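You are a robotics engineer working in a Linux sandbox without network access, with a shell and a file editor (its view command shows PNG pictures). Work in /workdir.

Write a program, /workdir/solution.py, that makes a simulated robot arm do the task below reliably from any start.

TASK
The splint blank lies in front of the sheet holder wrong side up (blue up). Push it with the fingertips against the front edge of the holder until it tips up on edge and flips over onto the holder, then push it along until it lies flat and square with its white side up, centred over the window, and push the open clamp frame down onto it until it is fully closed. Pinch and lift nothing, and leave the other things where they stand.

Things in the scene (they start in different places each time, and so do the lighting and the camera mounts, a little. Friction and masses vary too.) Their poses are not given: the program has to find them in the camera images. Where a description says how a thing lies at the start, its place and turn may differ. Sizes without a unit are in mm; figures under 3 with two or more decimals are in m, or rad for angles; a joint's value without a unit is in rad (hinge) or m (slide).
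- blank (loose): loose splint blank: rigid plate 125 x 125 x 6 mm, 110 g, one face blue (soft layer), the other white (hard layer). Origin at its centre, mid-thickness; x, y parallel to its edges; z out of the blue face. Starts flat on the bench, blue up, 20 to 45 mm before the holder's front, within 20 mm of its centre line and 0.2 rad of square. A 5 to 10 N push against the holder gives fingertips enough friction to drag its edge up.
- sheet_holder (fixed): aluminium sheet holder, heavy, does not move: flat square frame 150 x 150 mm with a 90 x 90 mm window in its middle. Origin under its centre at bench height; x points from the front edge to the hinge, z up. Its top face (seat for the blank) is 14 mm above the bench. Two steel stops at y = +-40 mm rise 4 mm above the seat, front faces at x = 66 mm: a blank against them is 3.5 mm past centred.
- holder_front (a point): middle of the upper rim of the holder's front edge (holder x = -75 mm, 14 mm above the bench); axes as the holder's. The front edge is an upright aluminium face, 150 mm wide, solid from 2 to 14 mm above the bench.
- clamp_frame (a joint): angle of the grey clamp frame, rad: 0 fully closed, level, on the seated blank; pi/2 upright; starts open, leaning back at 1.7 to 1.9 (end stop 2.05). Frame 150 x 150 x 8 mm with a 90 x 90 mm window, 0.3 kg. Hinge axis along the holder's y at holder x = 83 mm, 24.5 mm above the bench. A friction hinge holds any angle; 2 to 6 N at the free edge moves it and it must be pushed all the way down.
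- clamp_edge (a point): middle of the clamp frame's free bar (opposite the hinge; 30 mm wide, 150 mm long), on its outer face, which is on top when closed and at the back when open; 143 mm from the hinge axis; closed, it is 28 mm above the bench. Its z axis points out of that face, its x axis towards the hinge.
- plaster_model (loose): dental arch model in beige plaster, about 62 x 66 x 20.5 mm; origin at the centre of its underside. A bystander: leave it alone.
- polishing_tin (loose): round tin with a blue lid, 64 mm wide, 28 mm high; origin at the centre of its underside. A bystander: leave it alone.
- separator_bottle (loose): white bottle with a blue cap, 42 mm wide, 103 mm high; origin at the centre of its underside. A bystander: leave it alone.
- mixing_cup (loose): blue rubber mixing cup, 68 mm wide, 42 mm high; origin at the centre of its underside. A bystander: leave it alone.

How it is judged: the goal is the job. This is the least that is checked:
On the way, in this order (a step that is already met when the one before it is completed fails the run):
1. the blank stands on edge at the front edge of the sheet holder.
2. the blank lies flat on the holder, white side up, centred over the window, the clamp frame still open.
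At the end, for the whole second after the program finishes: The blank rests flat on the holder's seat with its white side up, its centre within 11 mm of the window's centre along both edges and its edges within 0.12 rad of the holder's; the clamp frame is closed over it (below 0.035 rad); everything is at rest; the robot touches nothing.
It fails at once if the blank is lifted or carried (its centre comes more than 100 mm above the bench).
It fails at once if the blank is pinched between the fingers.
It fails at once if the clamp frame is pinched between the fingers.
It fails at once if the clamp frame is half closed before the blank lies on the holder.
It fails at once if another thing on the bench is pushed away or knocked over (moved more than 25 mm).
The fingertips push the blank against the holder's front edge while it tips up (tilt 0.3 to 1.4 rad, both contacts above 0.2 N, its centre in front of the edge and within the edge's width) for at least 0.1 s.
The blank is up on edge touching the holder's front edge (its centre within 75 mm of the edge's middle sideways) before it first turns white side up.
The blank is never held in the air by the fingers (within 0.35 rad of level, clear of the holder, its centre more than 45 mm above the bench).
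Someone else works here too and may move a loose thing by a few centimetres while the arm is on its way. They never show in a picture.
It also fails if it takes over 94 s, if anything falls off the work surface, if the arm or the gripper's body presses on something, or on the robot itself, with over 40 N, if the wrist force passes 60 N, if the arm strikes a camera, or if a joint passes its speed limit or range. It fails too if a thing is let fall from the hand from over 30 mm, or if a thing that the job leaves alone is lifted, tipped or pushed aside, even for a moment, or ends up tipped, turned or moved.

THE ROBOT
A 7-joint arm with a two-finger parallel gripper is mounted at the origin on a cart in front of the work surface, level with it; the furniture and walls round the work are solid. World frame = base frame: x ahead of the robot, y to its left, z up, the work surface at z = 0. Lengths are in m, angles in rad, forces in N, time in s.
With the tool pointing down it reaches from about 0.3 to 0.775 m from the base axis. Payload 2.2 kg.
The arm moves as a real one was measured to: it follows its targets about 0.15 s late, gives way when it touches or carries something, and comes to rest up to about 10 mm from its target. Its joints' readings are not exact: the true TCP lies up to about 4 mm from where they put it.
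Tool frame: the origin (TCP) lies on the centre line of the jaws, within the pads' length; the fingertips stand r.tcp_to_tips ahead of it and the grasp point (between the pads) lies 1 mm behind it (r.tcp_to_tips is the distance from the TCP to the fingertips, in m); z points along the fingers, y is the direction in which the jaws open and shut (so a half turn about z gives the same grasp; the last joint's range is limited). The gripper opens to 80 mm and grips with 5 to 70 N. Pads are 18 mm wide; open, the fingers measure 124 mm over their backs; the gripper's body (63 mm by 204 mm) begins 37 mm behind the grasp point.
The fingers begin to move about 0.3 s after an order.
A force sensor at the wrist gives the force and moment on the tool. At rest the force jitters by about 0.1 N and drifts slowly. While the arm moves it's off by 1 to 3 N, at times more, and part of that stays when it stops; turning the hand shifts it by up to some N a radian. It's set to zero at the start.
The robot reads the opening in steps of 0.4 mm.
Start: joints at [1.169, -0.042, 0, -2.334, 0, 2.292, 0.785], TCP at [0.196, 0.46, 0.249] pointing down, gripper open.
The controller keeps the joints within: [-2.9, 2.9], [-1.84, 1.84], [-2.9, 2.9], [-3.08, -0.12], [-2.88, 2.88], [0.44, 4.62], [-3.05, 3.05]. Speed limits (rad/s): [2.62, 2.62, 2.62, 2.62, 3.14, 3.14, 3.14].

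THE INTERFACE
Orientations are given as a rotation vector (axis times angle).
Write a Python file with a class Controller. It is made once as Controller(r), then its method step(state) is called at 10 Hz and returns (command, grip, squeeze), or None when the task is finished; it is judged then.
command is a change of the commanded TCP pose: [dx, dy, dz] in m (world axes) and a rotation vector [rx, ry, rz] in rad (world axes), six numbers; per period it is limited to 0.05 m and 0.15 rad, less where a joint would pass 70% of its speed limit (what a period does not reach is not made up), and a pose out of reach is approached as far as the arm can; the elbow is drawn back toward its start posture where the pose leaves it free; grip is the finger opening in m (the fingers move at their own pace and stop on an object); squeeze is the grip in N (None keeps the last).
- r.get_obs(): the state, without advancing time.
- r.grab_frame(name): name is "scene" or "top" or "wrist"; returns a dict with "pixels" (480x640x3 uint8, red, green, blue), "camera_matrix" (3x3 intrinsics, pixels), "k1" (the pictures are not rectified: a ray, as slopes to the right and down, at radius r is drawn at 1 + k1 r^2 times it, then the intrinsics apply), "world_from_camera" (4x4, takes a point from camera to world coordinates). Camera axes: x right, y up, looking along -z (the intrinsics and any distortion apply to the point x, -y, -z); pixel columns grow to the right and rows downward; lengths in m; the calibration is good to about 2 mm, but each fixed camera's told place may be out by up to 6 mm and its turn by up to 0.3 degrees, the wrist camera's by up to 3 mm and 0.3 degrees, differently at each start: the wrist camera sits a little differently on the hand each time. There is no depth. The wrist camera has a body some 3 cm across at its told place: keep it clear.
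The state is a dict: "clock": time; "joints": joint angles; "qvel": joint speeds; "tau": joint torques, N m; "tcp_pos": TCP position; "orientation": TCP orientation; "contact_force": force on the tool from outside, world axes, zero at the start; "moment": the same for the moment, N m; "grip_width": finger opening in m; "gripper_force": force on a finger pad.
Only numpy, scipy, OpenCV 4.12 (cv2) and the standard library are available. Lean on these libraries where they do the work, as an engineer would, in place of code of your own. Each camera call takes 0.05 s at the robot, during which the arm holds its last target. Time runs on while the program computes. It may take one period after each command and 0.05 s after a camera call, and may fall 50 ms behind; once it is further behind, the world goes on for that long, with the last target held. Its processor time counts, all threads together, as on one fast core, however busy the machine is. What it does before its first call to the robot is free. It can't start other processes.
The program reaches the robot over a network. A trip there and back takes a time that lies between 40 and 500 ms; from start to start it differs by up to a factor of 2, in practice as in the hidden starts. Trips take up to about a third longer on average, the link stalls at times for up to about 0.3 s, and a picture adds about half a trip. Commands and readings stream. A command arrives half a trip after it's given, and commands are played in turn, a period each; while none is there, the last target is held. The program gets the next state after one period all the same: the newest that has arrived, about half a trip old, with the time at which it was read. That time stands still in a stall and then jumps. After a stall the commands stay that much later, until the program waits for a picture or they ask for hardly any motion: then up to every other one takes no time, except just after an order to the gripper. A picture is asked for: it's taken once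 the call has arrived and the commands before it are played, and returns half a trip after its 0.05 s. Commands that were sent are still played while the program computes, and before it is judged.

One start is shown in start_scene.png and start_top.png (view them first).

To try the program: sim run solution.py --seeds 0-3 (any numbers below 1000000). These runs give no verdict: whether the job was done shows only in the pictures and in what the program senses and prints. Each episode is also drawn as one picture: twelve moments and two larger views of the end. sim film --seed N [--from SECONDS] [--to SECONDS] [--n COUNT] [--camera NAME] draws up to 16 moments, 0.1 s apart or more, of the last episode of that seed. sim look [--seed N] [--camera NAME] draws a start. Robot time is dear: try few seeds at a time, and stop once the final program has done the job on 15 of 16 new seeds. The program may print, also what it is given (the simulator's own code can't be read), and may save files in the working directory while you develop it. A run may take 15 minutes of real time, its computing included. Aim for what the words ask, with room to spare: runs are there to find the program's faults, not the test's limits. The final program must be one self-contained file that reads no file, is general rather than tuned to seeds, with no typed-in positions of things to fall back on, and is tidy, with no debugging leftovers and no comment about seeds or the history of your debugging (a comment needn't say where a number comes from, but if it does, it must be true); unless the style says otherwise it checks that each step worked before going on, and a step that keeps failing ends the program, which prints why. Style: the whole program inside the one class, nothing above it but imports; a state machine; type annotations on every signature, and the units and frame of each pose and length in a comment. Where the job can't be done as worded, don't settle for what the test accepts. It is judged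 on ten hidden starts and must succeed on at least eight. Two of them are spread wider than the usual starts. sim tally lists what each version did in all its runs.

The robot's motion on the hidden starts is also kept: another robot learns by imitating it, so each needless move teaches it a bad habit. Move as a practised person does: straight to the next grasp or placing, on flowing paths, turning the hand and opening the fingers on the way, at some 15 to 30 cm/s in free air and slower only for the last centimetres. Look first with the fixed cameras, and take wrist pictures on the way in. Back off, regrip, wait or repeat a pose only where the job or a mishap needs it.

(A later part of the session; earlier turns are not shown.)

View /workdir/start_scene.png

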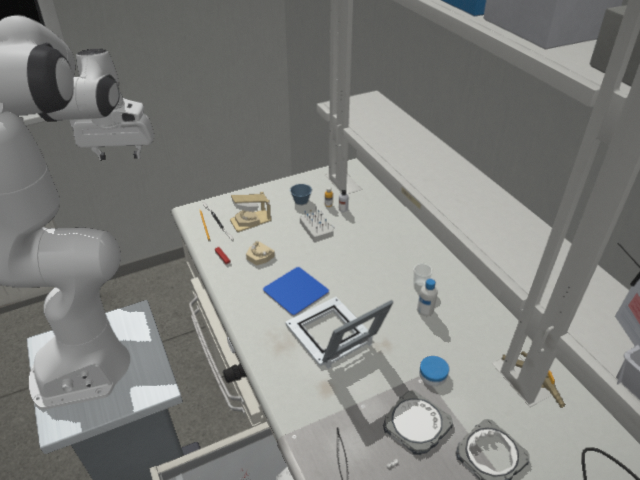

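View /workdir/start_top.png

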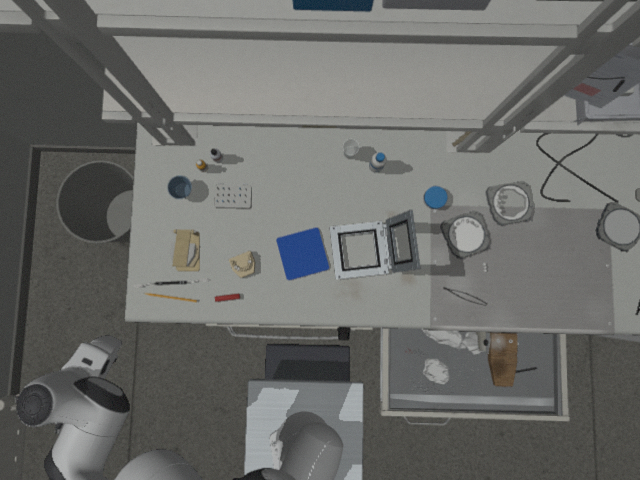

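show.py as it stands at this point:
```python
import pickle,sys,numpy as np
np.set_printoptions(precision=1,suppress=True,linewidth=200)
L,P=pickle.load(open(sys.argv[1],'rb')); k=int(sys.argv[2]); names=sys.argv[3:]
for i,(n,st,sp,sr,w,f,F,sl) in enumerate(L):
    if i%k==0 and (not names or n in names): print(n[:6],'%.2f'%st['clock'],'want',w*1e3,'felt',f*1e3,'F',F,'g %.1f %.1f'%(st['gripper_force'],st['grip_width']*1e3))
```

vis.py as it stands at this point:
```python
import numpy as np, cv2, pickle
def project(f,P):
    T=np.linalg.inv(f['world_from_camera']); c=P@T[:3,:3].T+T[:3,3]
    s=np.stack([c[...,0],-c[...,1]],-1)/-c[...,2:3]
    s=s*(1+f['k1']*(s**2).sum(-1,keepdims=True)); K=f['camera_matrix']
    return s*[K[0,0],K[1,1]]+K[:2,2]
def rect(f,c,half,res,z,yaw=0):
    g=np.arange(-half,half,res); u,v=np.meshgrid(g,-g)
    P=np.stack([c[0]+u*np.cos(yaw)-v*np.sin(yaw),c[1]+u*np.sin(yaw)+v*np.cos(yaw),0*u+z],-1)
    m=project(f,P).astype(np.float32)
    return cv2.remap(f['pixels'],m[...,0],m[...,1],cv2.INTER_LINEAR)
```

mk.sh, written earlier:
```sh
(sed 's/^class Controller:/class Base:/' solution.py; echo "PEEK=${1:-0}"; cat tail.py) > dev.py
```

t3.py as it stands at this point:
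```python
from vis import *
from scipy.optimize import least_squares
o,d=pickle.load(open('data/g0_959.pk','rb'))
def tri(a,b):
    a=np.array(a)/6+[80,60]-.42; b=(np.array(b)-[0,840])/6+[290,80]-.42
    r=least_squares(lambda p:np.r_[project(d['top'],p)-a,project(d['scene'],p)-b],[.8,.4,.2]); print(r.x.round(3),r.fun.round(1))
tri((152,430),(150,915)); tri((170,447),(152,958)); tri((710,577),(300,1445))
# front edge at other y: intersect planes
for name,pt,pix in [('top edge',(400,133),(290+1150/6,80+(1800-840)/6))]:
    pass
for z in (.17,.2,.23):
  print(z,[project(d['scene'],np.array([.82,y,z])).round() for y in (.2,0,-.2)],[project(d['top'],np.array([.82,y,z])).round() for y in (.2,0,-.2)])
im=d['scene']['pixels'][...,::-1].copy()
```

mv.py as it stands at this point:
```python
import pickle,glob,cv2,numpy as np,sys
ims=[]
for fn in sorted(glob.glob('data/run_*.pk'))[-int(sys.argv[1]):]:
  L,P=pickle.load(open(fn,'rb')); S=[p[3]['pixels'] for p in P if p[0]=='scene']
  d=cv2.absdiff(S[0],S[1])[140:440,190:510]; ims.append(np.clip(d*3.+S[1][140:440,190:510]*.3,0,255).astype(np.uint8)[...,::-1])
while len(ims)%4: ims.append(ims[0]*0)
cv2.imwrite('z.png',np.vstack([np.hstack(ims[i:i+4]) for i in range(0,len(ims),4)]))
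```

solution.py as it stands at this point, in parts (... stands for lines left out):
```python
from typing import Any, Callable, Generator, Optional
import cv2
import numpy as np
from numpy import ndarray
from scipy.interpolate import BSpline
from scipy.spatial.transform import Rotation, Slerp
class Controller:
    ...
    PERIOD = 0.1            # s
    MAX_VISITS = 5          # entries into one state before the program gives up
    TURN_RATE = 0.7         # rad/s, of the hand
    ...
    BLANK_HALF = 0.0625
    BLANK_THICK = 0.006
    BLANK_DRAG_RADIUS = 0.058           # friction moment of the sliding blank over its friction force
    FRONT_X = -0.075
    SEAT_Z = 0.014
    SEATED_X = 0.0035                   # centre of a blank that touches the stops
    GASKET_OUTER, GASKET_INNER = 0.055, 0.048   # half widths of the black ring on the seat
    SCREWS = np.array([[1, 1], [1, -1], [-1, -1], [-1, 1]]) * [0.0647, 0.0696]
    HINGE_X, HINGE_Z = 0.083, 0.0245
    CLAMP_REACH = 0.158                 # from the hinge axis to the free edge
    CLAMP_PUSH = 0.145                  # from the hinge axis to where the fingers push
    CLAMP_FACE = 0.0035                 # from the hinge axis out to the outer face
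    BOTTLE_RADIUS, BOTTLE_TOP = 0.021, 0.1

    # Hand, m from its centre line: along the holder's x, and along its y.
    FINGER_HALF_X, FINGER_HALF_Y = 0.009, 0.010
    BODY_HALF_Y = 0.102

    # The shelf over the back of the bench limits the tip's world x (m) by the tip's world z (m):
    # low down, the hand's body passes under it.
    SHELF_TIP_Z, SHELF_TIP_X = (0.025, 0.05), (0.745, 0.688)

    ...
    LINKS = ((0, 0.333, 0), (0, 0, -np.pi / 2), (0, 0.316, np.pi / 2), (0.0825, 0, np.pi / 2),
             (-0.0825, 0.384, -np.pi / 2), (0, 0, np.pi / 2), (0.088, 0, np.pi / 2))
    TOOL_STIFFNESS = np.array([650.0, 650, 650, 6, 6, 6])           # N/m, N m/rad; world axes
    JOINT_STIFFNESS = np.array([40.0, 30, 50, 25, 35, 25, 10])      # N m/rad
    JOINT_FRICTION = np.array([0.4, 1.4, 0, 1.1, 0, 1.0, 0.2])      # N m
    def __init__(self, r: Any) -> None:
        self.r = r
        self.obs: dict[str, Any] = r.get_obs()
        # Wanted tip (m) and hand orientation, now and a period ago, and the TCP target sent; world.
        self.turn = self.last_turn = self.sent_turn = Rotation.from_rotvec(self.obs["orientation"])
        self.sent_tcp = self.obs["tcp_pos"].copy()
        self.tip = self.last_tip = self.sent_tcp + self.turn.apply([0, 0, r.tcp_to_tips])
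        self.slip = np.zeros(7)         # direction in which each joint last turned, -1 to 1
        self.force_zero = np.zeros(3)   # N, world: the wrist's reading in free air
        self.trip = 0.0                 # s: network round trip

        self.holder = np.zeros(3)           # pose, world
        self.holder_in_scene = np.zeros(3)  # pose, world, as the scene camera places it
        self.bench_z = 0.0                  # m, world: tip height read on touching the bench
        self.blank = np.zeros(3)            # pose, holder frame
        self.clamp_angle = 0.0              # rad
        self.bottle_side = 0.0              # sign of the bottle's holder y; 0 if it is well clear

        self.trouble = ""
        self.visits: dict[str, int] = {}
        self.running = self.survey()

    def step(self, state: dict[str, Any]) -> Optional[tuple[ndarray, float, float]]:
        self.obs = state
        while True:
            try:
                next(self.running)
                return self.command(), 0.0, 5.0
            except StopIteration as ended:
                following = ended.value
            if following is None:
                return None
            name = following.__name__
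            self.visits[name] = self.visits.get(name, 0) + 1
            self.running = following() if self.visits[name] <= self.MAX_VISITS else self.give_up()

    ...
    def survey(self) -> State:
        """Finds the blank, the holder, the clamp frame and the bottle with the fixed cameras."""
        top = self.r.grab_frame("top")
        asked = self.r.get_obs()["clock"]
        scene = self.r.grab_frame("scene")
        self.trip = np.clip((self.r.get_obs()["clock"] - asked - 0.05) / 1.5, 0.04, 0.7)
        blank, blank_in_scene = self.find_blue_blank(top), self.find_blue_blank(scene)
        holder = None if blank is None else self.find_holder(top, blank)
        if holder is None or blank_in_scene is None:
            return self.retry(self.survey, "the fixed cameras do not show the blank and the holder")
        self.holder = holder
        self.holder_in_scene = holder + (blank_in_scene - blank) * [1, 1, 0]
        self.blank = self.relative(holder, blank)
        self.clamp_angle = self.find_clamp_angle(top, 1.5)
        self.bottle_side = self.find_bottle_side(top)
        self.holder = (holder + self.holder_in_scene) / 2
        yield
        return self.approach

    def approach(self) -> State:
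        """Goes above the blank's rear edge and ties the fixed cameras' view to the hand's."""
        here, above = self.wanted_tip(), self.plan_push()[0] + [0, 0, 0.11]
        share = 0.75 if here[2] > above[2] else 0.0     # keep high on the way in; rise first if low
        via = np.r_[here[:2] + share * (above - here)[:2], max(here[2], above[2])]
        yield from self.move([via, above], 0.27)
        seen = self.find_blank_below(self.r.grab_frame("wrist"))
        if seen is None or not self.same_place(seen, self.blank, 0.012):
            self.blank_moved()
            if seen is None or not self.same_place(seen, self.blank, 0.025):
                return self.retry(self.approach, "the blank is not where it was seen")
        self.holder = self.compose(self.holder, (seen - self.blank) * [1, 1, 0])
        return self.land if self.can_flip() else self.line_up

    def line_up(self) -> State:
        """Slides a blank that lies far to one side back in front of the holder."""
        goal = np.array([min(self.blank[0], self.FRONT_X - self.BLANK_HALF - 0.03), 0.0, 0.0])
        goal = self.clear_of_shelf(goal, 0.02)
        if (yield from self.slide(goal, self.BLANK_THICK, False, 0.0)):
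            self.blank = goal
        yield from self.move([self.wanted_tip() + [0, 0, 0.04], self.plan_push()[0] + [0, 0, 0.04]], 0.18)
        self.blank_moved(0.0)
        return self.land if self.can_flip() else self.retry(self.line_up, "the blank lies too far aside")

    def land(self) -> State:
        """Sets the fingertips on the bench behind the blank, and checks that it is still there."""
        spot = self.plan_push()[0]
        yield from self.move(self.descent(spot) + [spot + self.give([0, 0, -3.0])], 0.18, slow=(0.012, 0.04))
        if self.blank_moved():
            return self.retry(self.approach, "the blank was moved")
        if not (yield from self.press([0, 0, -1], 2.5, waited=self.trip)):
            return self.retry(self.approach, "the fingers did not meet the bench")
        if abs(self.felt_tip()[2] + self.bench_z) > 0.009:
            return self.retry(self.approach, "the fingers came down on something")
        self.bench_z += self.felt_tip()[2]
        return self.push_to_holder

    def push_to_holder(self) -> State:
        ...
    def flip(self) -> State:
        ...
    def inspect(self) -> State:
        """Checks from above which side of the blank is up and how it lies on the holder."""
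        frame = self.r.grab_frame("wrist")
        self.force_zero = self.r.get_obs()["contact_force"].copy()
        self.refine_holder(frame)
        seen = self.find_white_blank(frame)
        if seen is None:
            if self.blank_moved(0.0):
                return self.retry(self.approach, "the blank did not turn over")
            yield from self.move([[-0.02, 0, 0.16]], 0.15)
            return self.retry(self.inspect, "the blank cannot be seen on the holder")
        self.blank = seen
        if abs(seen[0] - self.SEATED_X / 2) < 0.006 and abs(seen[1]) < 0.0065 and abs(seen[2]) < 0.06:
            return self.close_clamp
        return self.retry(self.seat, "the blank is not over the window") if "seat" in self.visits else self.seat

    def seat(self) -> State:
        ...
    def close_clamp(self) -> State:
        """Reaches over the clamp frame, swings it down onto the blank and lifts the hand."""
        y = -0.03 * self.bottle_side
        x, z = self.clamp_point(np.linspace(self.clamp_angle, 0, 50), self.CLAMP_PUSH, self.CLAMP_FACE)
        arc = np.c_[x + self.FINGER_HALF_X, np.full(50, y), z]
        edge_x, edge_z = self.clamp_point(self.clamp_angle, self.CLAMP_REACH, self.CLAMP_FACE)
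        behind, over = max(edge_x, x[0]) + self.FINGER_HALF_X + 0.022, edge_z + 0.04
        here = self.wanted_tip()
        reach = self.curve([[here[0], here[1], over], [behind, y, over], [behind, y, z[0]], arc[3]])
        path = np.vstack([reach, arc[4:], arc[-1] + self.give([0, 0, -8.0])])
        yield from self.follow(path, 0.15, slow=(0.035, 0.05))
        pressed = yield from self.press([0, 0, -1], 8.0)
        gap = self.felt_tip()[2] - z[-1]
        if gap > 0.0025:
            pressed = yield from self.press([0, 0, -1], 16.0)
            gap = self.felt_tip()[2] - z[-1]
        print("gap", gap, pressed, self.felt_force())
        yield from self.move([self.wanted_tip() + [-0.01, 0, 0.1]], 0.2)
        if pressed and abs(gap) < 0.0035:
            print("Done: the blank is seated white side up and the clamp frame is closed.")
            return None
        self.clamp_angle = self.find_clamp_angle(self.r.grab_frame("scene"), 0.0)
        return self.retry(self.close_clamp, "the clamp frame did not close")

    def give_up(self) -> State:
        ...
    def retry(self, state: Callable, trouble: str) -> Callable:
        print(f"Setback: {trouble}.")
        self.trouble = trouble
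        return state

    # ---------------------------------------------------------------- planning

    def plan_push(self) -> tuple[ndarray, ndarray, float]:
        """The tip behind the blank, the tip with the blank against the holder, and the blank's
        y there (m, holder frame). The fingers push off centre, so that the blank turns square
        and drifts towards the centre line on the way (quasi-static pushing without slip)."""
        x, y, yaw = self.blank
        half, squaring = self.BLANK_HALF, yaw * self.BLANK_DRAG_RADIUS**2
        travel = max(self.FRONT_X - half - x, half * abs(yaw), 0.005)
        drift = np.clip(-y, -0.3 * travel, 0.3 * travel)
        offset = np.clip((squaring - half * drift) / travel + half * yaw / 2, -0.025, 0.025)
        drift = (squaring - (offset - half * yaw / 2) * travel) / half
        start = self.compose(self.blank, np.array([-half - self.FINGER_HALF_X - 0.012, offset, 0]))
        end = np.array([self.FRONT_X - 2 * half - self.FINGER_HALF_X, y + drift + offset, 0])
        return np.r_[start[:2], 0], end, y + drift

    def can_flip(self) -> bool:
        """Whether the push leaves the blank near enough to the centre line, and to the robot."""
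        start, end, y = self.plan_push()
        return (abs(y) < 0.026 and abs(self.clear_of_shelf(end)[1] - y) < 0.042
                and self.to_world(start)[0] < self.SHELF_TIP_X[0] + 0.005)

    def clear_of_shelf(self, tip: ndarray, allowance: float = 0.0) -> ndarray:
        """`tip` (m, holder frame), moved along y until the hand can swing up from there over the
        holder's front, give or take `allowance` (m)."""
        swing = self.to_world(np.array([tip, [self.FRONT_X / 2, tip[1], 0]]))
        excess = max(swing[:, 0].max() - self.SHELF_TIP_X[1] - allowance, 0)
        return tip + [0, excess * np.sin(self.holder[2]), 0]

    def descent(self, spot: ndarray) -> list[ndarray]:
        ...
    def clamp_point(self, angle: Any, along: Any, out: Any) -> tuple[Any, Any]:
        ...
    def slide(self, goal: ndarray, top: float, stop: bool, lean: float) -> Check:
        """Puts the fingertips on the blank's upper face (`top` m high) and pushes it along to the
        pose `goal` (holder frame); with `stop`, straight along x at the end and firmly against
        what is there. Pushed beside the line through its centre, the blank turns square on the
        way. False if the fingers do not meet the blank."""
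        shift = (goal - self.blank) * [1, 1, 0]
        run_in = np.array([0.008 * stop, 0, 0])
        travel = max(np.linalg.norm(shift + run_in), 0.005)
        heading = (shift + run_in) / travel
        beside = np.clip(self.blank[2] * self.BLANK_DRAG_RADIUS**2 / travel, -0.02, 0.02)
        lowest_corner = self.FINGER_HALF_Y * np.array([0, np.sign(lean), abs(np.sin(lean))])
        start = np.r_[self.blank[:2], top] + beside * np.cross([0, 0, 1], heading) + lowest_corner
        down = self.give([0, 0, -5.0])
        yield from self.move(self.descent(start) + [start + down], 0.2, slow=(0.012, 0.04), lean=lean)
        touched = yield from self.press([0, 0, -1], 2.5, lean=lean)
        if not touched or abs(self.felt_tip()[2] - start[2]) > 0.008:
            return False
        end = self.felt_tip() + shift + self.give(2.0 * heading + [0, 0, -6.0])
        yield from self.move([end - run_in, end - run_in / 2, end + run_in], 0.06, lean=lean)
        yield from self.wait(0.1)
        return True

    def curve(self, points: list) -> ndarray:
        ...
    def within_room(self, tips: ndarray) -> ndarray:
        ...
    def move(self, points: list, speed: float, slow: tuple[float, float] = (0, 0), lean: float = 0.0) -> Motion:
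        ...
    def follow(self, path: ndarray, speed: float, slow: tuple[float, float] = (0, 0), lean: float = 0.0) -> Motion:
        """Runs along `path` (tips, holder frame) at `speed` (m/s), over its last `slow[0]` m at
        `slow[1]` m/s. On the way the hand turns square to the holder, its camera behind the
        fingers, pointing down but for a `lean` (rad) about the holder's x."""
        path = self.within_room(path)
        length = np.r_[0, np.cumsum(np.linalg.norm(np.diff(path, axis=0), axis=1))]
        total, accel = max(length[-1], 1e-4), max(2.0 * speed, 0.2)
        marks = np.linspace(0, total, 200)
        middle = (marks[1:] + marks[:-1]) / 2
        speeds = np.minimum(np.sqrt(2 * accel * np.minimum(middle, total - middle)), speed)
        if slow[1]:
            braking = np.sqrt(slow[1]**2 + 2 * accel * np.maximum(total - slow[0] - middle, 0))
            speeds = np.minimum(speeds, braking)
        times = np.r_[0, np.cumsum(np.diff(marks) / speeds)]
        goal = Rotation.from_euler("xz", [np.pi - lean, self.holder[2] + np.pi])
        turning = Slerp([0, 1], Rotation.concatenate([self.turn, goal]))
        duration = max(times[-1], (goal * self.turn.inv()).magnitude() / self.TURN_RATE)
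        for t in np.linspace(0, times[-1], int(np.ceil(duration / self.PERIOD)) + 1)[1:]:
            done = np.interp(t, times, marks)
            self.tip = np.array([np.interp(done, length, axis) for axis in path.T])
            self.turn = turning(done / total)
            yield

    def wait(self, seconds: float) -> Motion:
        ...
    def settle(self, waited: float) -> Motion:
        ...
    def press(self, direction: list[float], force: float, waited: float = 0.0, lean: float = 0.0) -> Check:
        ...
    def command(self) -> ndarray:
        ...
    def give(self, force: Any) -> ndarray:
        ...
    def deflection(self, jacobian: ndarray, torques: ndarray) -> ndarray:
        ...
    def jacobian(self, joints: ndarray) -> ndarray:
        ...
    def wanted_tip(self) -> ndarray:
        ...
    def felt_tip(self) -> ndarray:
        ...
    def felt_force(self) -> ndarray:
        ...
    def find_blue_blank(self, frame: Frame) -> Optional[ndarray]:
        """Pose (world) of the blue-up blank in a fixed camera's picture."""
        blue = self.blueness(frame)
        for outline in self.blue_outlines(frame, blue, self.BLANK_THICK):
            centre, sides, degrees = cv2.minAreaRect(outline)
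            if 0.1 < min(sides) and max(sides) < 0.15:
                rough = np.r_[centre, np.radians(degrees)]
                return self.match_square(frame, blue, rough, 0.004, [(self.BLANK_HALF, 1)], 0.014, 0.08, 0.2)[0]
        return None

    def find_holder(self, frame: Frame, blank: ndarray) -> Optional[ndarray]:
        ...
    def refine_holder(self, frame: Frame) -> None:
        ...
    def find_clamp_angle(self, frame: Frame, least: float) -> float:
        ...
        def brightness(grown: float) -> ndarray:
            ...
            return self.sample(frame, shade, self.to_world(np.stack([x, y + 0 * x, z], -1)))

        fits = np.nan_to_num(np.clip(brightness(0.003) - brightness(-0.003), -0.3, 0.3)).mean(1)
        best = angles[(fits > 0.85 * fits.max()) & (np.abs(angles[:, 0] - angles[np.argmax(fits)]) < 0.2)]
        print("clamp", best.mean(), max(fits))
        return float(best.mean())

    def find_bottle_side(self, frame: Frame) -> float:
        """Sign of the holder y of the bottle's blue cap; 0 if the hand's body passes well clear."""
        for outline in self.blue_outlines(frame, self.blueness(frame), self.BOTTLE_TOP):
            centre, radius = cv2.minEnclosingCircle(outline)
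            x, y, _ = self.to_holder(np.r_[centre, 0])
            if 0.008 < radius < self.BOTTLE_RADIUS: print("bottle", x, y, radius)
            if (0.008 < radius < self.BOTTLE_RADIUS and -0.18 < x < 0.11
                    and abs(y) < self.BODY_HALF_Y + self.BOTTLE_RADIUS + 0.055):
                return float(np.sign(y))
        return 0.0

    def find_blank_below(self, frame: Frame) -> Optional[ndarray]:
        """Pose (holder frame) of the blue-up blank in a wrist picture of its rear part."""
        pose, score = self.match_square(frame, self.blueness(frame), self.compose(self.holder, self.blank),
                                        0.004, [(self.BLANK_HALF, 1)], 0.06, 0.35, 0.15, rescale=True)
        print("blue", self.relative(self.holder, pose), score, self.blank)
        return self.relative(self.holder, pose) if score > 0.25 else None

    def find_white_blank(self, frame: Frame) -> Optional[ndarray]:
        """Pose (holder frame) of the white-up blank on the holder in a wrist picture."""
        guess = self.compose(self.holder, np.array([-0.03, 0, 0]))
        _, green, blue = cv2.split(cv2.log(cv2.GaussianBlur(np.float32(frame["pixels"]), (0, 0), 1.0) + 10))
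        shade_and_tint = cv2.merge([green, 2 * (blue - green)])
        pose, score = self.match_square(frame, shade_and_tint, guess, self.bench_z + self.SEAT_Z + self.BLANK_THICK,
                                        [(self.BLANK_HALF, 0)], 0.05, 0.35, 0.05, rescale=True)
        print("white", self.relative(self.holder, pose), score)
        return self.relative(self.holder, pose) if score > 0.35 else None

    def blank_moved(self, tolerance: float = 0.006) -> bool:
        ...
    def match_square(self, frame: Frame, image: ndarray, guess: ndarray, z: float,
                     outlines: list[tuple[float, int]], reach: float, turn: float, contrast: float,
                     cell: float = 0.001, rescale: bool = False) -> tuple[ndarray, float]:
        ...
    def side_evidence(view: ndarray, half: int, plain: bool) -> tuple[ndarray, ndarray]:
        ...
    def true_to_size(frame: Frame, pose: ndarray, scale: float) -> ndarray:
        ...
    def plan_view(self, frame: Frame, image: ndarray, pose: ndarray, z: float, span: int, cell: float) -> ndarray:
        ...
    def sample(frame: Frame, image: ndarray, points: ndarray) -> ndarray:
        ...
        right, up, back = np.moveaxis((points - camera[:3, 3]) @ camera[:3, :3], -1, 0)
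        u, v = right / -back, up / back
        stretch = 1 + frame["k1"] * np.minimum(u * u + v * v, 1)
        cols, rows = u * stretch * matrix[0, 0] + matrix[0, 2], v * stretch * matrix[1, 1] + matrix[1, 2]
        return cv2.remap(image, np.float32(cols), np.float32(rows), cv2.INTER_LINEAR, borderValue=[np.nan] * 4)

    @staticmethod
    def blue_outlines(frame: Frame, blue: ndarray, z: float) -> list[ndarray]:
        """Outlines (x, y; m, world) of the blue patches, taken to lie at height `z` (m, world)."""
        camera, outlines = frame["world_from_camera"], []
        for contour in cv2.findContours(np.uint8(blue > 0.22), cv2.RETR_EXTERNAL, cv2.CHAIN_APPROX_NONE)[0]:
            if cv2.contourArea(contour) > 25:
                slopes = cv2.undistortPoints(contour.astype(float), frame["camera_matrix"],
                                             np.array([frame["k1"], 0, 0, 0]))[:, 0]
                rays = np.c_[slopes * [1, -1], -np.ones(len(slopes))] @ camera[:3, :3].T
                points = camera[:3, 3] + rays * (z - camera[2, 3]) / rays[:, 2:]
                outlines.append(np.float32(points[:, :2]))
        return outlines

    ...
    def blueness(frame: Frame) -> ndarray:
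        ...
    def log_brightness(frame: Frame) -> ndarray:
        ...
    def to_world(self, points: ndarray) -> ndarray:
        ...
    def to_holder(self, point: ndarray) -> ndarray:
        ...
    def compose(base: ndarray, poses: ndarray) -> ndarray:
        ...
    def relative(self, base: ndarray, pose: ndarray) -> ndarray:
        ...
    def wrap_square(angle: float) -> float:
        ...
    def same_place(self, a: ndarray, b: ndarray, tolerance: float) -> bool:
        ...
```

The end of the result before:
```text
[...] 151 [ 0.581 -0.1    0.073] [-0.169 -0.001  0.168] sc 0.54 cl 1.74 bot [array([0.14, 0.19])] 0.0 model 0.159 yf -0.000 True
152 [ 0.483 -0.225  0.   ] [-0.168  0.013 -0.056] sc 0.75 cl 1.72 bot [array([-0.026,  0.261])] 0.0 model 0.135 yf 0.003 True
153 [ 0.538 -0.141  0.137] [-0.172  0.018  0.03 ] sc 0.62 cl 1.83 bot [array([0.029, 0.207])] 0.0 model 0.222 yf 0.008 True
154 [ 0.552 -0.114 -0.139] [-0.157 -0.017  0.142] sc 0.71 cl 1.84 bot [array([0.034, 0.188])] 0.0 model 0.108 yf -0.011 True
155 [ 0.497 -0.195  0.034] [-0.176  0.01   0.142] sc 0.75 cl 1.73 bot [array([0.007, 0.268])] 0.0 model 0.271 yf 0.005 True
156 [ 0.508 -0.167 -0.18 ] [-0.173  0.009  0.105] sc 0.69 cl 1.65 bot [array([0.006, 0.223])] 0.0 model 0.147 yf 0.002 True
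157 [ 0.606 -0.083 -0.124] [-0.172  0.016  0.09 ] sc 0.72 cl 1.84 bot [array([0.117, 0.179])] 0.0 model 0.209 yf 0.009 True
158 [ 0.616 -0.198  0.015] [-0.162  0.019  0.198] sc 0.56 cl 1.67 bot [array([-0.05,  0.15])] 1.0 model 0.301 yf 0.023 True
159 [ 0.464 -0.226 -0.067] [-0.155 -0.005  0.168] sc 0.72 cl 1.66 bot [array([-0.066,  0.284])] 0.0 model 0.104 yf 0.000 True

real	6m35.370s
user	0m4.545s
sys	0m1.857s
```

```bash
cd /workdir; python3 -c "
import cv2,numpy as np
ims=[cv2.resize(cv2.imread('looks/%d.png'%i)[130:330,160:480],None,fx=2,fy=2) for i in (135,142,124,149,125,140)]
cv2.imwrite('z.png',np.vstack([np.hstack(ims[i:i+2]) for i in (0,2,4)]))"
```

View /workdir/z.png

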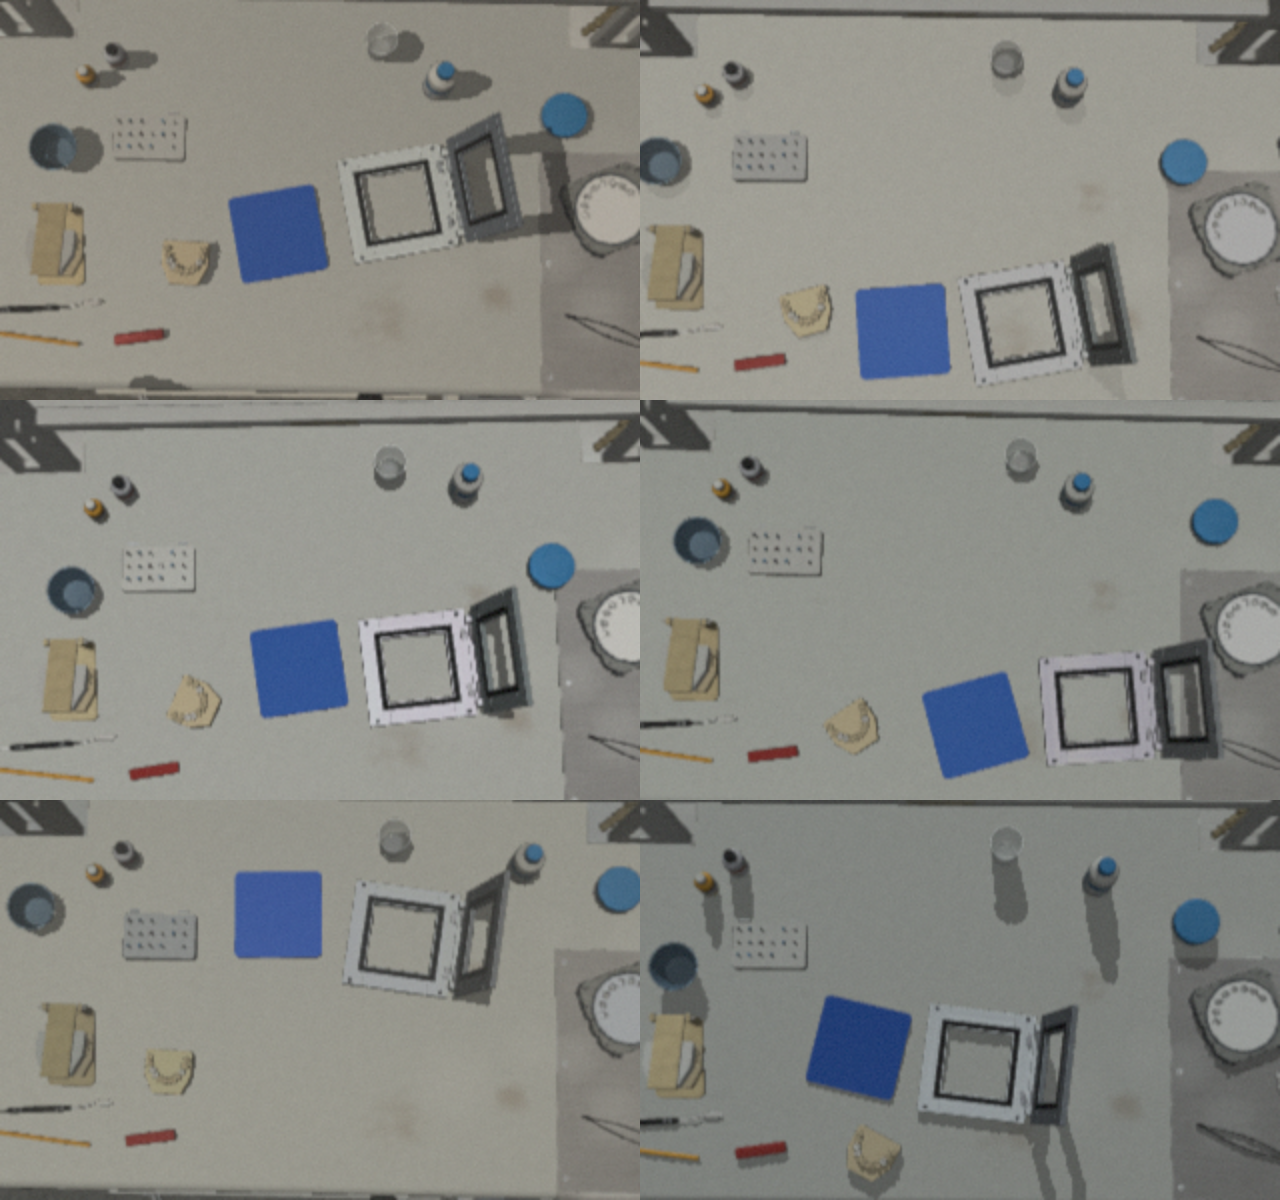

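```bash
cd /workdir; python3 - <<'E'
s=open('solution.py').read()
a=s.index("    def plan_push("); b=s.index("    def clear_of_shelf(")
s=s[:a]+'''    def plan_push(self) -> tuple[ndarray, ndarray, bool]:
        """The tip behind the blank and the tip with the blank against the holder (m, holder
        frame), and whether that push leads to a good flip. The fingers push off centre, so that
        the blank turns square and drifts towards the centre line on the way (quasi-static
        pushing without slip), but further aside if the plaster model is in the way."""
        x, y, yaw = self.blank
        half, squaring = self.BLANK_HALF, yaw * self.BLANK_DRAG_RADIUS**2
        travel = max(self.FRONT_X - half - x, half * abs(yaw), 0.005)
        drift = np.clip(-y, -0.3 * travel, 0.3 * travel)
        ideal = np.clip((squaring - half * drift) / travel + half * yaw / 2, -0.025, 0.025)
        plans = []
        for offset in sorted(np.r_[ideal, np.arange(-0.035, 0.036, 0.005)], key=lambda o: abs(o - ideal)):
            drift = (squaring - (offset - half * yaw / 2) * travel) / half
            start = self.compose(self.blank, np.array([-half - self.FINGER_HALF_X - 0.009, offset, 0])) * [1, 1, 0]
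            end = np.array([self.FRONT_X - 2 * half - self.FINGER_HALF_X, y + drift + offset, 0])
            good = (abs(y + drift) < 0.026 and abs(drift) < 0.5 * travel + 0.01
                    and abs(self.clear_of_shelf(end)[1] - y - drift) < 0.042
                    and self.to_world(start)[0] < self.SHELF_TIP_X[0])
            plans.append((start, end, good and self.is_free(start)))
            if plans[-1][2]:
                return plans[-1]
        return plans[0]

    def is_free(self, tip: ndarray) -> bool:
        """Whether the fingers, at `tip` (m, holder frame), keep clear of the plaster model."""
        apart = (self.plaster - self.to_world(tip)) @ Rotation.from_euler("z", self.holder[2]).as_matrix()
        return not np.any((np.abs(apart[:, 0]) < 0.017) & (np.abs(apart[:, 1]) < 0.025))

'''+s[b:]
s=s.replace("self.can_flip()","self.plan_push()[2]")
s=s.replace("""        seen = self.find_blank_below(self.r.grab_frame("wrist"))
""","""        frame = self.r.grab_frame("wrist")
        seen, self.plaster = self.find_blank_below(frame), self.find_plaster(frame)
""")
s=s.replace("""        self.clamp_angle = 0.0              # rad
        self.bottle_side = 0.0              # sign of the bottle's holder y; 0 if it is well clear
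""","""        self.plaster = np.zeros((0, 3))     # m, world: points on the plaster model, if it is near
        self.clamp_angle = 0.0              # rad
        self.tight_side = 0.0               # sign of the holder y on which room is short, or 0
""")
s=s.replace("find_bottle_side","find_tight_side").replace("bottle_side","tight_side")
s=s.replace('''"""Sign of the holder y of the bottle's blue cap; 0 if the hand's body passes well clear."""
''','''"""Sign of the holder y on which the shelf, or the bottle with its blue cap, comes close
        to the hand's body over the holder; 0 if neither does."""
        if self.holder[0] > self.SHELF_TIP_X[1] - 0.04:
            return float(-np.sign(np.sin(self.holder[2])))
''')
s=s.replace('''    def find_white_blank(''','''    def find_plaster(self, frame: Frame) -> ndarray:
        """Points (m, world) on beige things in a wrist picture, taken at the plaster model's height."""
        beige = -self.blueness(frame)
        outlines = self.outlines(frame, beige > np.median(beige[:200:4, ::4]) + 0.12, self.PLASTER_TOP)
        points = np.vstack([np.zeros((0, 2))] + [o for o in outlines if cv2.contourArea(o) > 0.01**2])
        print("plaster", len(points), [cv2.contourArea(o)**.5 for o in outlines])
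        return np.c_[points, np.zeros(len(points))]

    def find_white_blank(''')
s=s.replace("self.blue_outlines(frame, blue, self.BLANK_THICK)","self.outlines(frame, blue > self.BLUE, self.BLANK_THICK)")
s=s.replace("self.blue_outlines(frame, self.blueness(frame), self.BOTTLE_TOP)","self.outlines(frame, self.blueness(frame) > self.BLUE, self.BOTTLE_TOP)")
s=s.replace("def blue_outlines(frame: Frame, blue: ndarray, z","def outlines(frame: Frame, mask: ndarray, z").replace("of the blue patches, taken","of the patches in `mask`, taken").replace("np.uint8(blue > 0.22)","np.uint8(mask)")
s=s.replace("""    BOTTLE_RADIUS, BOTTLE_TOP = 0.021, 0.1
""","""    BOTTLE_RADIUS, BOTTLE_TOP = 0.021, 0.1
    PLASTER_TOP = 0.012                 # height of the plaster model's outline seen from above
    BLUE = 0.22                         # least `blueness` of the blank and the bottle's cap
""")
s=s.replace('''        """Slides a blank that lies far to one side back in front of the holder."""
        goal = np.array([min(self.blank[0], self.FRONT_X - self.BLANK_HALF - 0.03), 0.0, 0.0])
        goal = self.clear_of_shelf(goal, 0.02)
''','''        """Slides a blank that cannot be pushed from where it lies to just in front of the holder."""
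        goal = self.clear_of_shelf(np.array([self.FRONT_X - self.BLANK_HALF - 0.013, 0, 0]), 0.025)
''').replace('"the blank lies too far aside"','"there is no good way to push the blank"')
open('solution.py','w').write(s)
E
cat > t9.py <<'E'
import pickle,numpy as np,cv2,glob
from solution import Controller
o,d=pickle.load(open('data/g0_959.pk','rb'))
class Rb:
    tcp_to_tips=.008
    def get_obs(s): return o
c=Controller(Rb())
for fn in sorted(glob.glob('data/run_*.pk')):
  L,P=pickle.load(open(fn,'rb'))
  f=[p for p in P if p[0]=='wrist'][0][3]; b=-c.blueness(f); b=cv2.GaussianBlur(b,(0,0),2)
  print(fn[-10:],'%.2f'%(b.max()-np.median(b[:200:4,::4])),end=' ');c.find_plaster(f)
E
python3 t9.py | cut -c1-150; sh mk.sh 0; sim run dev.py --seeds 135,142,125 | grep -v -e survey -e drawn
```

```text
2187068.pk 0.40 plaster 0 [0.003184704406014008]
2192009.pk 0.42 plaster 401 [0.02299991732470935]
2192226.pk 0.39 plaster 0 [0.003079384587057544]
2192292.pk 0.00 plaster 0 []
2194093.pk 0.02 plaster 0 []
2194111.pk 0.12 plaster 1044 [0.03277000618941562]
2194131.pk 0.00 plaster 0 []
2194145.pk 0.01 plaster 0 []
2195773.pk 0.02 plaster 0 []
2195809.pk 0.41 plaster 0 [0.0032616616640287746]
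2195878.pk 0.12 plaster 0 []
2195890.pk 0.12 plaster 0 []
2196313.pk 0.12 plaster 0 [0.0042579707325531594]
2196440.pk 0.00 plaster 0 []
seed 135: ran (25.28 s, 0.72 s of it while the program computed)
  peaks (forces smoothed over 0.04 s; joint_speed as a share of its limit): {'wrist_N': 21.1, 'joint_speed': 0.38}
  printed:
    holder [ 0.5695 -0.1415 -1.3697] 0.6626705527305603
    clamp 1.8525000000000005 0.18675098
    bottle 0.08928119827434068 0.15830901803101904 0.01101011410355568
    0.5 approach felt [-0.6588 -0.2498  0.2403] F [-0.1 -0.2  0.2] bz 0.0000 trip 0.04
    blue [-0.173  -0.0105  0.    ] 0.6631231307983398 [-0.176  -0.0125  0.    ]
    plaster 0 []
    2.8 land felt [-0.2631 -0.0402  0.1182] F [ 0.9 -0.1 -1.3] bz 0.0000 
    scene [-0.1758 -0.0125 -0.0058] [-0.176  -0.0125  0.    ]
    4.7 push_to_holder felt [-0.2566 -0.0335  0.    ] F [ 0.8 -9.4 17. ] bz 0.0014 
    6.2 flip felt [-0.2083 -0.0199  0.0004] F [-5.7 -4.7  7.4] bz 0.0014 
    screws 4 [ 0.0044 -0.0014 -0.0028] 0.9748730942790328
    white [-0.0439  0.0014  0.    ] 0.7732764482498169
    9.9 seat felt [-0.0433 -0.0158  0.1299] F [-0.6 -0.1 -0.1] bz 0.0014 
    screws 3 [-0.0001 -0.0005 -0.0014] 0.9730111380788691
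    white [0.0002 0.0081 0.    ] 0.7354196310043335
    Setback: the blank is not over the window.
    screws 4 [-0.0001  0.0002  0.0018] 0.9757664474479838
    white [0.0015 0.0032 0.    ] 0.7117855548858643
    18.1 close_clamp felt [-0.0033  0.0032  0.1465] F [-0.9 -0.3 -0.4] bz 0.0014 
    gap 0.000300794326061081 True [-2.4512 -6.2308 14.5019]
    Done: the blank is seated white side up and the clamp frame is closed.
    end 23.9 data/run_2203911.pk
seed 142: ran (21.46 s, 0.41 s of it while the program computed)
  peaks (forces smoothed over 0.04 s; joint_speed as a share of its limit): {'wrist_N': 28.86, 'joint_speed': 0.33}
  printed:
    holder [ 0.4311 -0.1262 -1.377 ] 0.682671308517456
    clamp 1.745 0.30000004
    bottle 0.12920462252156803 0.3078960594510094 0.010442969389259815
    0.5 approach felt [-0.6268 -0.1155  0.2403] F [ 0.1  0.1 -0.3] bz 0.0000 trip 0.08
    blue [-0.1577  0.0251 -0.1122] 0.6144422292709351 [-0.1625  0.0185 -0.1122]
    plaster 838 [0.009259082623421497, 0.0021849568613893995, 0.01268187696670392, 0.0025151674549908605, 0.009324887370441076, 0.01439918597766453]
    2.6 land felt [-0.257   0.0092  0.1229] F [-0.5 -0.8 -0.3] bz 0.0000 
    scene [-0.1632  0.0186 -0.1039] [-0.1625  0.0185 -0.1122]
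    4.6 push_to_holder felt [-0.2427  0.0256  0.    ] F [ 1.2 -8.9 18. ] bz 0.0010 
    6.0 flip felt [-0.2112  0.0115  0.001 ] F [-8.7  1.3 -0.5] bz 0.0010 
    screws 3 [ 0.0019 -0.0005 -0.0055] 0.9896885693622492
    white [-0.0401  0.0121  0.    ] 0.8423818349838257
    9.7 seat felt [-0.0435  0.0143  0.1299] F [0.  0.7 0.4] bz 0.0010 
    screws 4 [-0.0001 -0.0002 -0.0019] 0.9888477143821511
    white [0.0033 0.002  0.    ] 0.7968615293502808
    14.0 close_clamp felt [-0.0004  0.0033  0.1399] F [-1.8  0.3  0.6] bz 0.0010 
    gap 0.00012976303097666717 True [-2.2843 -6.6345 17.381 ]
    Done: the blank is seated white side up and the clamp frame is closed.
    end 19.8 data/run_2203854.pk
seed 125: ran (22.84 s, 0.38 s of it while the program computed)
  peaks (forces smoothed over 0.04 s; joint_speed as a share of its limit): {'wrist_N': 16.99, 'joint_speed': 0.39}
  printed:
    holder [ 0.6597 -0.1257 -1.6924] 0.580988883972168
    clamp 1.74 0.21315125
    0.4 approach felt [-0.5239 -0.5336  0.2403] F [-0.1 -0.  -0.1] bz 0.0000 trip 0.04
    blue [-0.1802  0.0176  0.1383] 0.6794794797897339 [-0.1787  0.0109  0.1383]
    plaster 0 [0.002844112386481935]
    3.2 land felt [-0.2566 -0.0214  0.117 ] F [-0.6  1.  -0.8] bz 0.0000 
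    scene [-0.1781  0.0112  0.1443] [-0.1787  0.0109  0.1383]
    5.2 push_to_holder felt [-0.2626  0.023   0.    ] F [ 2.  -7.9 12.9] bz 0.0028 
    7.9 flip felt [-0.2075 -0.0032  0.    ] F [-5.3  1.4  0.1] bz 0.0028 
    screws 3 [ 0.004  -0.0021 -0.0045] 0.9841742309551005
    white [-0.0421  0.005   0.    ] 0.8745429515838623
    11.6 seat felt [-0.0436 -0.0026  0.1301] F [-0.8 -0.2  0.1] bz 0.0028 
    screws 4 [-0.     -0.0003 -0.0019] 0.9832705061465442
    white [0.0036 0.0011 0.    ] 0.8820693492889404
    15.8 close_clamp felt [-0.0035  0.0023  0.1449] F [-0.5 -2.4  0.9] bz 0.0028 
    gap -0.00046125718895936516 True [ 0.2075 -8.3769 13.6509]
    Done: the blank is seated white side up and the clamp frame is closed.
    end 21.4 data/run_2203956.pk
3 run
```

```bash
cd /workdir; python3 show.py data/run_2203911.pk 2 seat | sed -n '6,18p'; python3 - <<'E'
import pickle,cv2,numpy as np
from vis import *
rows=[]
for fn in ['2203911','2203854']:
    L,P=pickle.load(open('data/run_%s.pk'%fn,'rb')); f=[p for p in P if p[0]=='wrist'][0][3]['pixels']
    r,g,b=cv2.split(cv2.GaussianBlur(np.float32(f),(0,0),1.5)); y=(r-b)/(r+b+20); y-=np.median(y[:200])
    rows.append(np.hstack([f[...,::-1],np.repeat(np.clip(y*1000+50,0,255)[...,None],3,2)]))
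L,P=pickle.load(open('data/run_2203911.pk','rb')); W=[p for p in P if p[0]=='wrist']
rows.append(np.hstack([cv2.resize(rect(p[3],W[3][4][:2],0.09,0.0003,0.02+p[5],W[3][4][2]),(640,640))[...,::-1] for p in W[2:4]]))
cv2.imwrite('z.png',np.vstack(rows).astype(np.uint8))
E
```

View /workdir/z.png

```text
seat 11.26 want [-44.3  10.4  19.8] felt [-46.8   5.4  24.7] F [ 0.9 -0.5 -1.9] g 0.0 0.4
seat 11.46 want [-44.3  10.3  17.3] felt [-46.1   7.3  24.1] F [-0.1 -2.2  5.5] g 3.2 0.4
seat 11.66 want [-44.3  10.3  17.3] felt [-45.6   9.3  24.1] F [-0.8 -2.9  9.6] g 5.0 0.4
seat 11.86 want [-40.2   9.9  17.3] felt [-45.4   9.8  24.2] F [-0.9 -2.9  9. ] g 4.7 0.4
seat 12.06 want [-30.1   9.   17.3] felt [-44.7  10.1  24.3] F [-2.6 -1.8  6.7] g 3.8 0.4
seat 12.26 want [-18.9   7.9  17.4] felt [-37.6  11.3  24.3] F [-2.2  0.1  5.8] g 3.3 0.4
seat 12.46 want [-7.8  6.9 17.4] felt [-24.8  10.6  24.2] F [-2.5  0.5  7.2] g 3.7 0.4
seat 12.66 want [ 3.3  6.5 17.5] felt [-14.1   9.7  24.3] F [-2.8  0.8  7.8] g 3.6 0.4
seat 12.86 want [10.9  6.5 17.5] felt [-3.3  8.6 24.2] F [-5.5  0.9  7.5] g 4.1 0.4
seat 13.06 want [12.1  6.5 17.5] felt [ 0.6  9.7 24.2] F [-9.  -0.9 10.4] g 5.4 0.4
seat 13.26 want [ 9.5  6.4 27. ] felt [ 0.6  9.7 24.2] F [-8.5  0.2  8.1] g 4.3 0.4
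seat 13.46 want [ 5.   5.6 53.2] felt [ 0.7  9.7 24.6] F [-1.9  0.9  1.2] g 0.8 0.4
seat 13.66 want [ 1.4  3.6 94.1] felt [ 6.8  5.2 34.6] F [ 0.9 -0.3 -2.2] g 0.0 0.4
```

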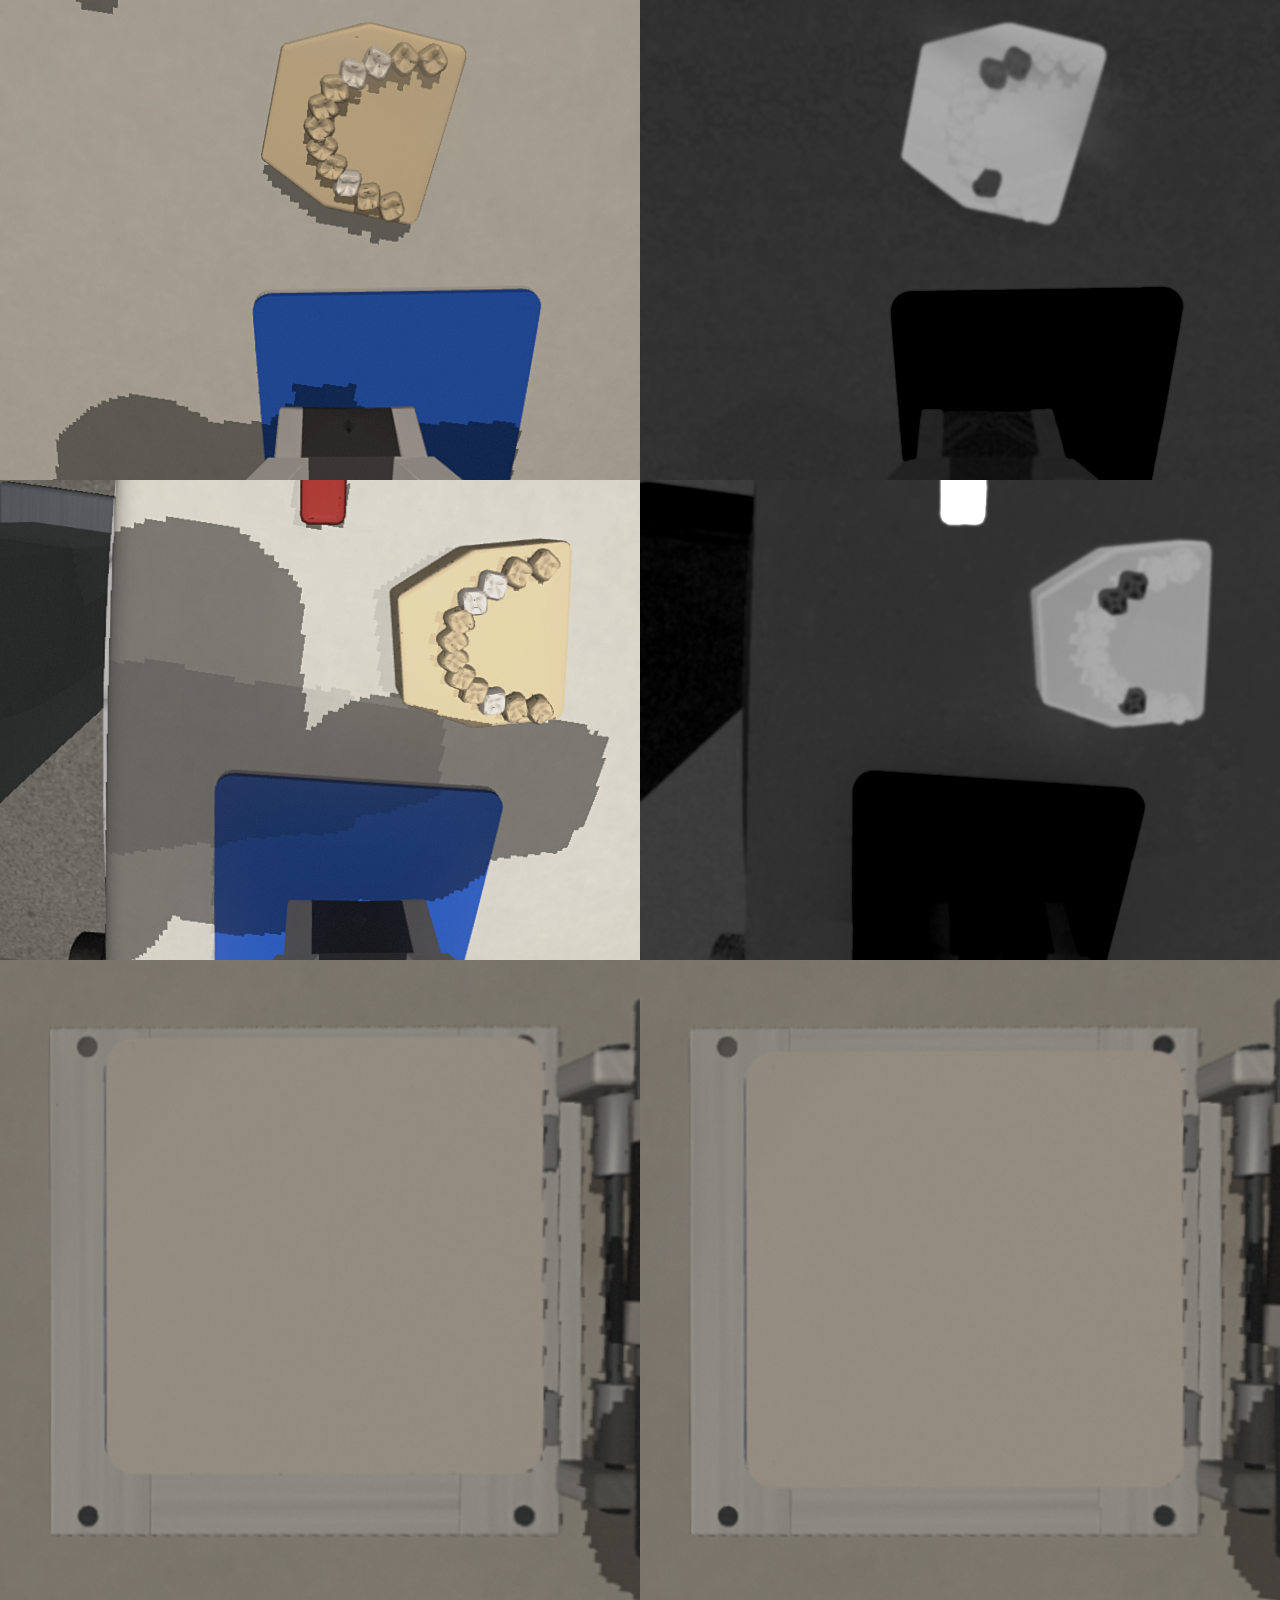

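```bash
cd /workdir; python3 - <<'E'
s=open('solution.py').read()
def rep(a,b):
    global s
    assert a in s, a
    s=s.replace(a,b)
rep("np.median(beige[:200:4, ::4]) + 0.12","np.median(beige[:200:4, ::4]) + 0.065")
rep("""        self.obs = state
        while True:""","""        touched_before, self.obs = self.obs["gripper_force"] > 0.3, state
        if not touched_before:
            self.first_touch = self.felt_tip()
        while True:""")
rep("""        self.trip = 0.0                 # s: network round trip
""","""        self.first_touch = np.zeros(3)  # m, holder frame: the tip as the present contact began
        self.trip = 0.0                 # s: network round trip
""")
rep("end = self.felt_tip() + shift + self.give(","end = self.first_touch + shift + self.give(")
rep("[start + down], 0.2, slow=(0.012, 0.04)","[start + down], 0.2, slow=(0.018, 0.04)")
rep("0.18, slow=(0.012, 0.04))","0.18, slow=(0.014, 0.04))")
rep("yield from self.follow(path, 0.15, slow=(0.035, 0.05))","yield from self.follow(path, 0.16, slow=(0.028, 0.04))")
rep("self.turn = turning(done / total)","self.turn = turning(min(done / max(total - slow[0], total / 2), 1))")
open('solution.py','w').write(s)
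E
python3 t9.py | cut -c1-110; sh mk.sh 0; sim run dev.py --seeds 135,142 | grep -v -e survey -e drawn; sim tally | tail -3
```

```text
2187068.pk 0.40 plaster 0 [0.003403153944707942]
2192009.pk 0.42 plaster 1048 [0.06294523919837987, 0.02316035198863648]
2192226.pk 0.39 plaster 0 [0.0032869207499817464]
2192292.pk 0.00 plaster 0 []
2194093.pk 0.02 plaster 0 []
2194111.pk 0.12 plaster 478 [0.03609822423510356]
2194131.pk 0.00 plaster 0 []
2194145.pk 0.01 plaster 0 []
2195773.pk 0.02 plaster 0 []
2195809.pk 0.41 plaster 294 [0.0034665294209181505, 0.02397821912536675]
2195878.pk 0.12 plaster 266 [0.011793737166281853]
2195890.pk 0.12 plaster 437 [0.03191946537508812]
2196313.pk 0.12 plaster 555 [0.05819972236815623]
2196440.pk 0.00 plaster 0 []
2203854.pk 0.45 plaster 786 [0.06403132573043564, 0.014576736638463704]
2203911.pk 0.12 plaster 618 [0.061461152613231186]
2203956.pk 0.38 plaster 0 [0.0030346863421067973]
seed 135: ran (21.48 s, 0.47 s of it while the program computed)
  peaks (forces smoothed over 0.04 s; joint_speed as a share of its limit): {'wrist_N': 18.68, 'joint_speed': 0.38}
  printed:
    holder [ 0.5695 -0.1415 -1.3697] 0.6626705527305603
    clamp 1.8525000000000005 0.18675098
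    bottle 0.08928119827434068 0.15830901803101904 0.01101011410355568
    0.5 approach felt [-0.6588 -0.2498  0.2403] F [-0.1 -0.2  0.2] bz 0.0000 trip 0.04
    blue [-0.173  -0.0105  0.    ] 0.6631231307983398 [-0.176  -0.0125  0.    ]
    plaster 618 [0.061461152613231186]
    2.8 land felt [-0.2631 -0.0402  0.1182] F [ 0.9 -0.1 -1.3] bz 0.0000 
    scene [-0.1759 -0.0126 -0.0076] [-0.176  -0.0125  0.    ]
    4.7 push_to_holder felt [-0.2568 -0.0497  0.    ] F [ 0.8 -8.5 16.6] bz 0.0013 
    6.3 flip felt [-0.2084 -0.0269  0.0005] F [-5.6 -4.3  5.7] bz 0.0013 
    screws 3 [ 0.0046 -0.0013 -0.0033] 0.9739111742806572
    white [-0.0449  0.0097  0.    ] 0.8810805082321167
    10.0 seat felt [-0.0437 -0.0222  0.1299] F [-0.2 -0.2  0.1] bz 0.0013 
    screws 4 [-0.0003 -0.0005  0.0009] 0.9749374414541603
    white [ 0.0026 -0.0009  0.    ] 0.7237778902053833
    14.4 close_clamp felt [-0.003   0.0042  0.1465] F [ 0.2 -1.   0.6] bz 0.0013 
    gap 0.0004446954157566983 True [-2.5759 -6.4729 13.2809]
    Done: the blank is seated white side up and the clamp frame is closed.
    end 20.1 data/run_2207308.pk
seed 142: ran (21.56 s, 0.51 s of it while the program computed)
  peaks (forces smoothed over 0.04 s; joint_speed as a share of its limit): {'wrist_N': 24.43, 'joint_speed': 0.33}
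  printed:
    holder [ 0.4311 -0.1262 -1.377 ] 0.682671308517456
    clamp 1.745 0.30000004
    bottle 0.12920462252156803 0.3078960594510094 0.010442969389259815
    0.5 approach felt [-0.6268 -0.1155  0.2403] F [ 0.1  0.1 -0.3] bz 0.0000 trip 0.08
    blue [-0.1577  0.0251 -0.1122] 0.6144422292709351 [-0.1625  0.0185 -0.1122]
    plaster 786 [0.06403132573043564, 0.014576736638463704]
    2.6 land felt [-0.257   0.0092  0.1229] F [-0.5 -0.8 -0.3] bz 0.0000 
    scene [-0.1631  0.0188 -0.1052] [-0.1625  0.0185 -0.1122]
    4.7 push_to_holder felt [-0.2441  0.0155  0.    ] F [ 0.9 -8.9 18.7] bz 0.0009 
    6.0 flip felt [-0.2113  0.0048  0.0008] F [-8.8  0.8 -0.7] bz 0.0009 
    screws 3 [ 0.0019 -0.0005 -0.0055] 0.9896885693622492
    white [-0.0411  0.0151  0.    ] 0.8683899641036987
    9.8 seat felt [-0.0436  0.0081  0.1299] F [0.1 0.1 0.7] bz 0.0009 
    screws 4 [-0.0001 -0.0002 -0.001 ] 0.9897419068773072
    white [0.0033 0.001  0.    ] 0.8036417961120605
    14.4 close_clamp felt [-0.0006  0.0029  0.1409] F [ 1.2 -0.2  0.1] bz 0.0009 
    gap 0.00028181772228127663 True [-1.6225 -5.8417 15.025 ]
    Done: the blank is seated white side up and the clamp frame is closed.
    end 20.0 data/run_2207316.pk
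2 run
version 8, dev.py: 3 runs, on seeds 125,135,142; peak wrist force 29 N, highest fall 16 mm, largest shift of a thing to be left alone 0 mm
version 9, dev.py: 2 runs, on seeds 135,142; peak wrist force 24 N, highest fall 13 mm, largest shift of a thing to be left alone 0 mm
The program as it stands hasn't run.
```

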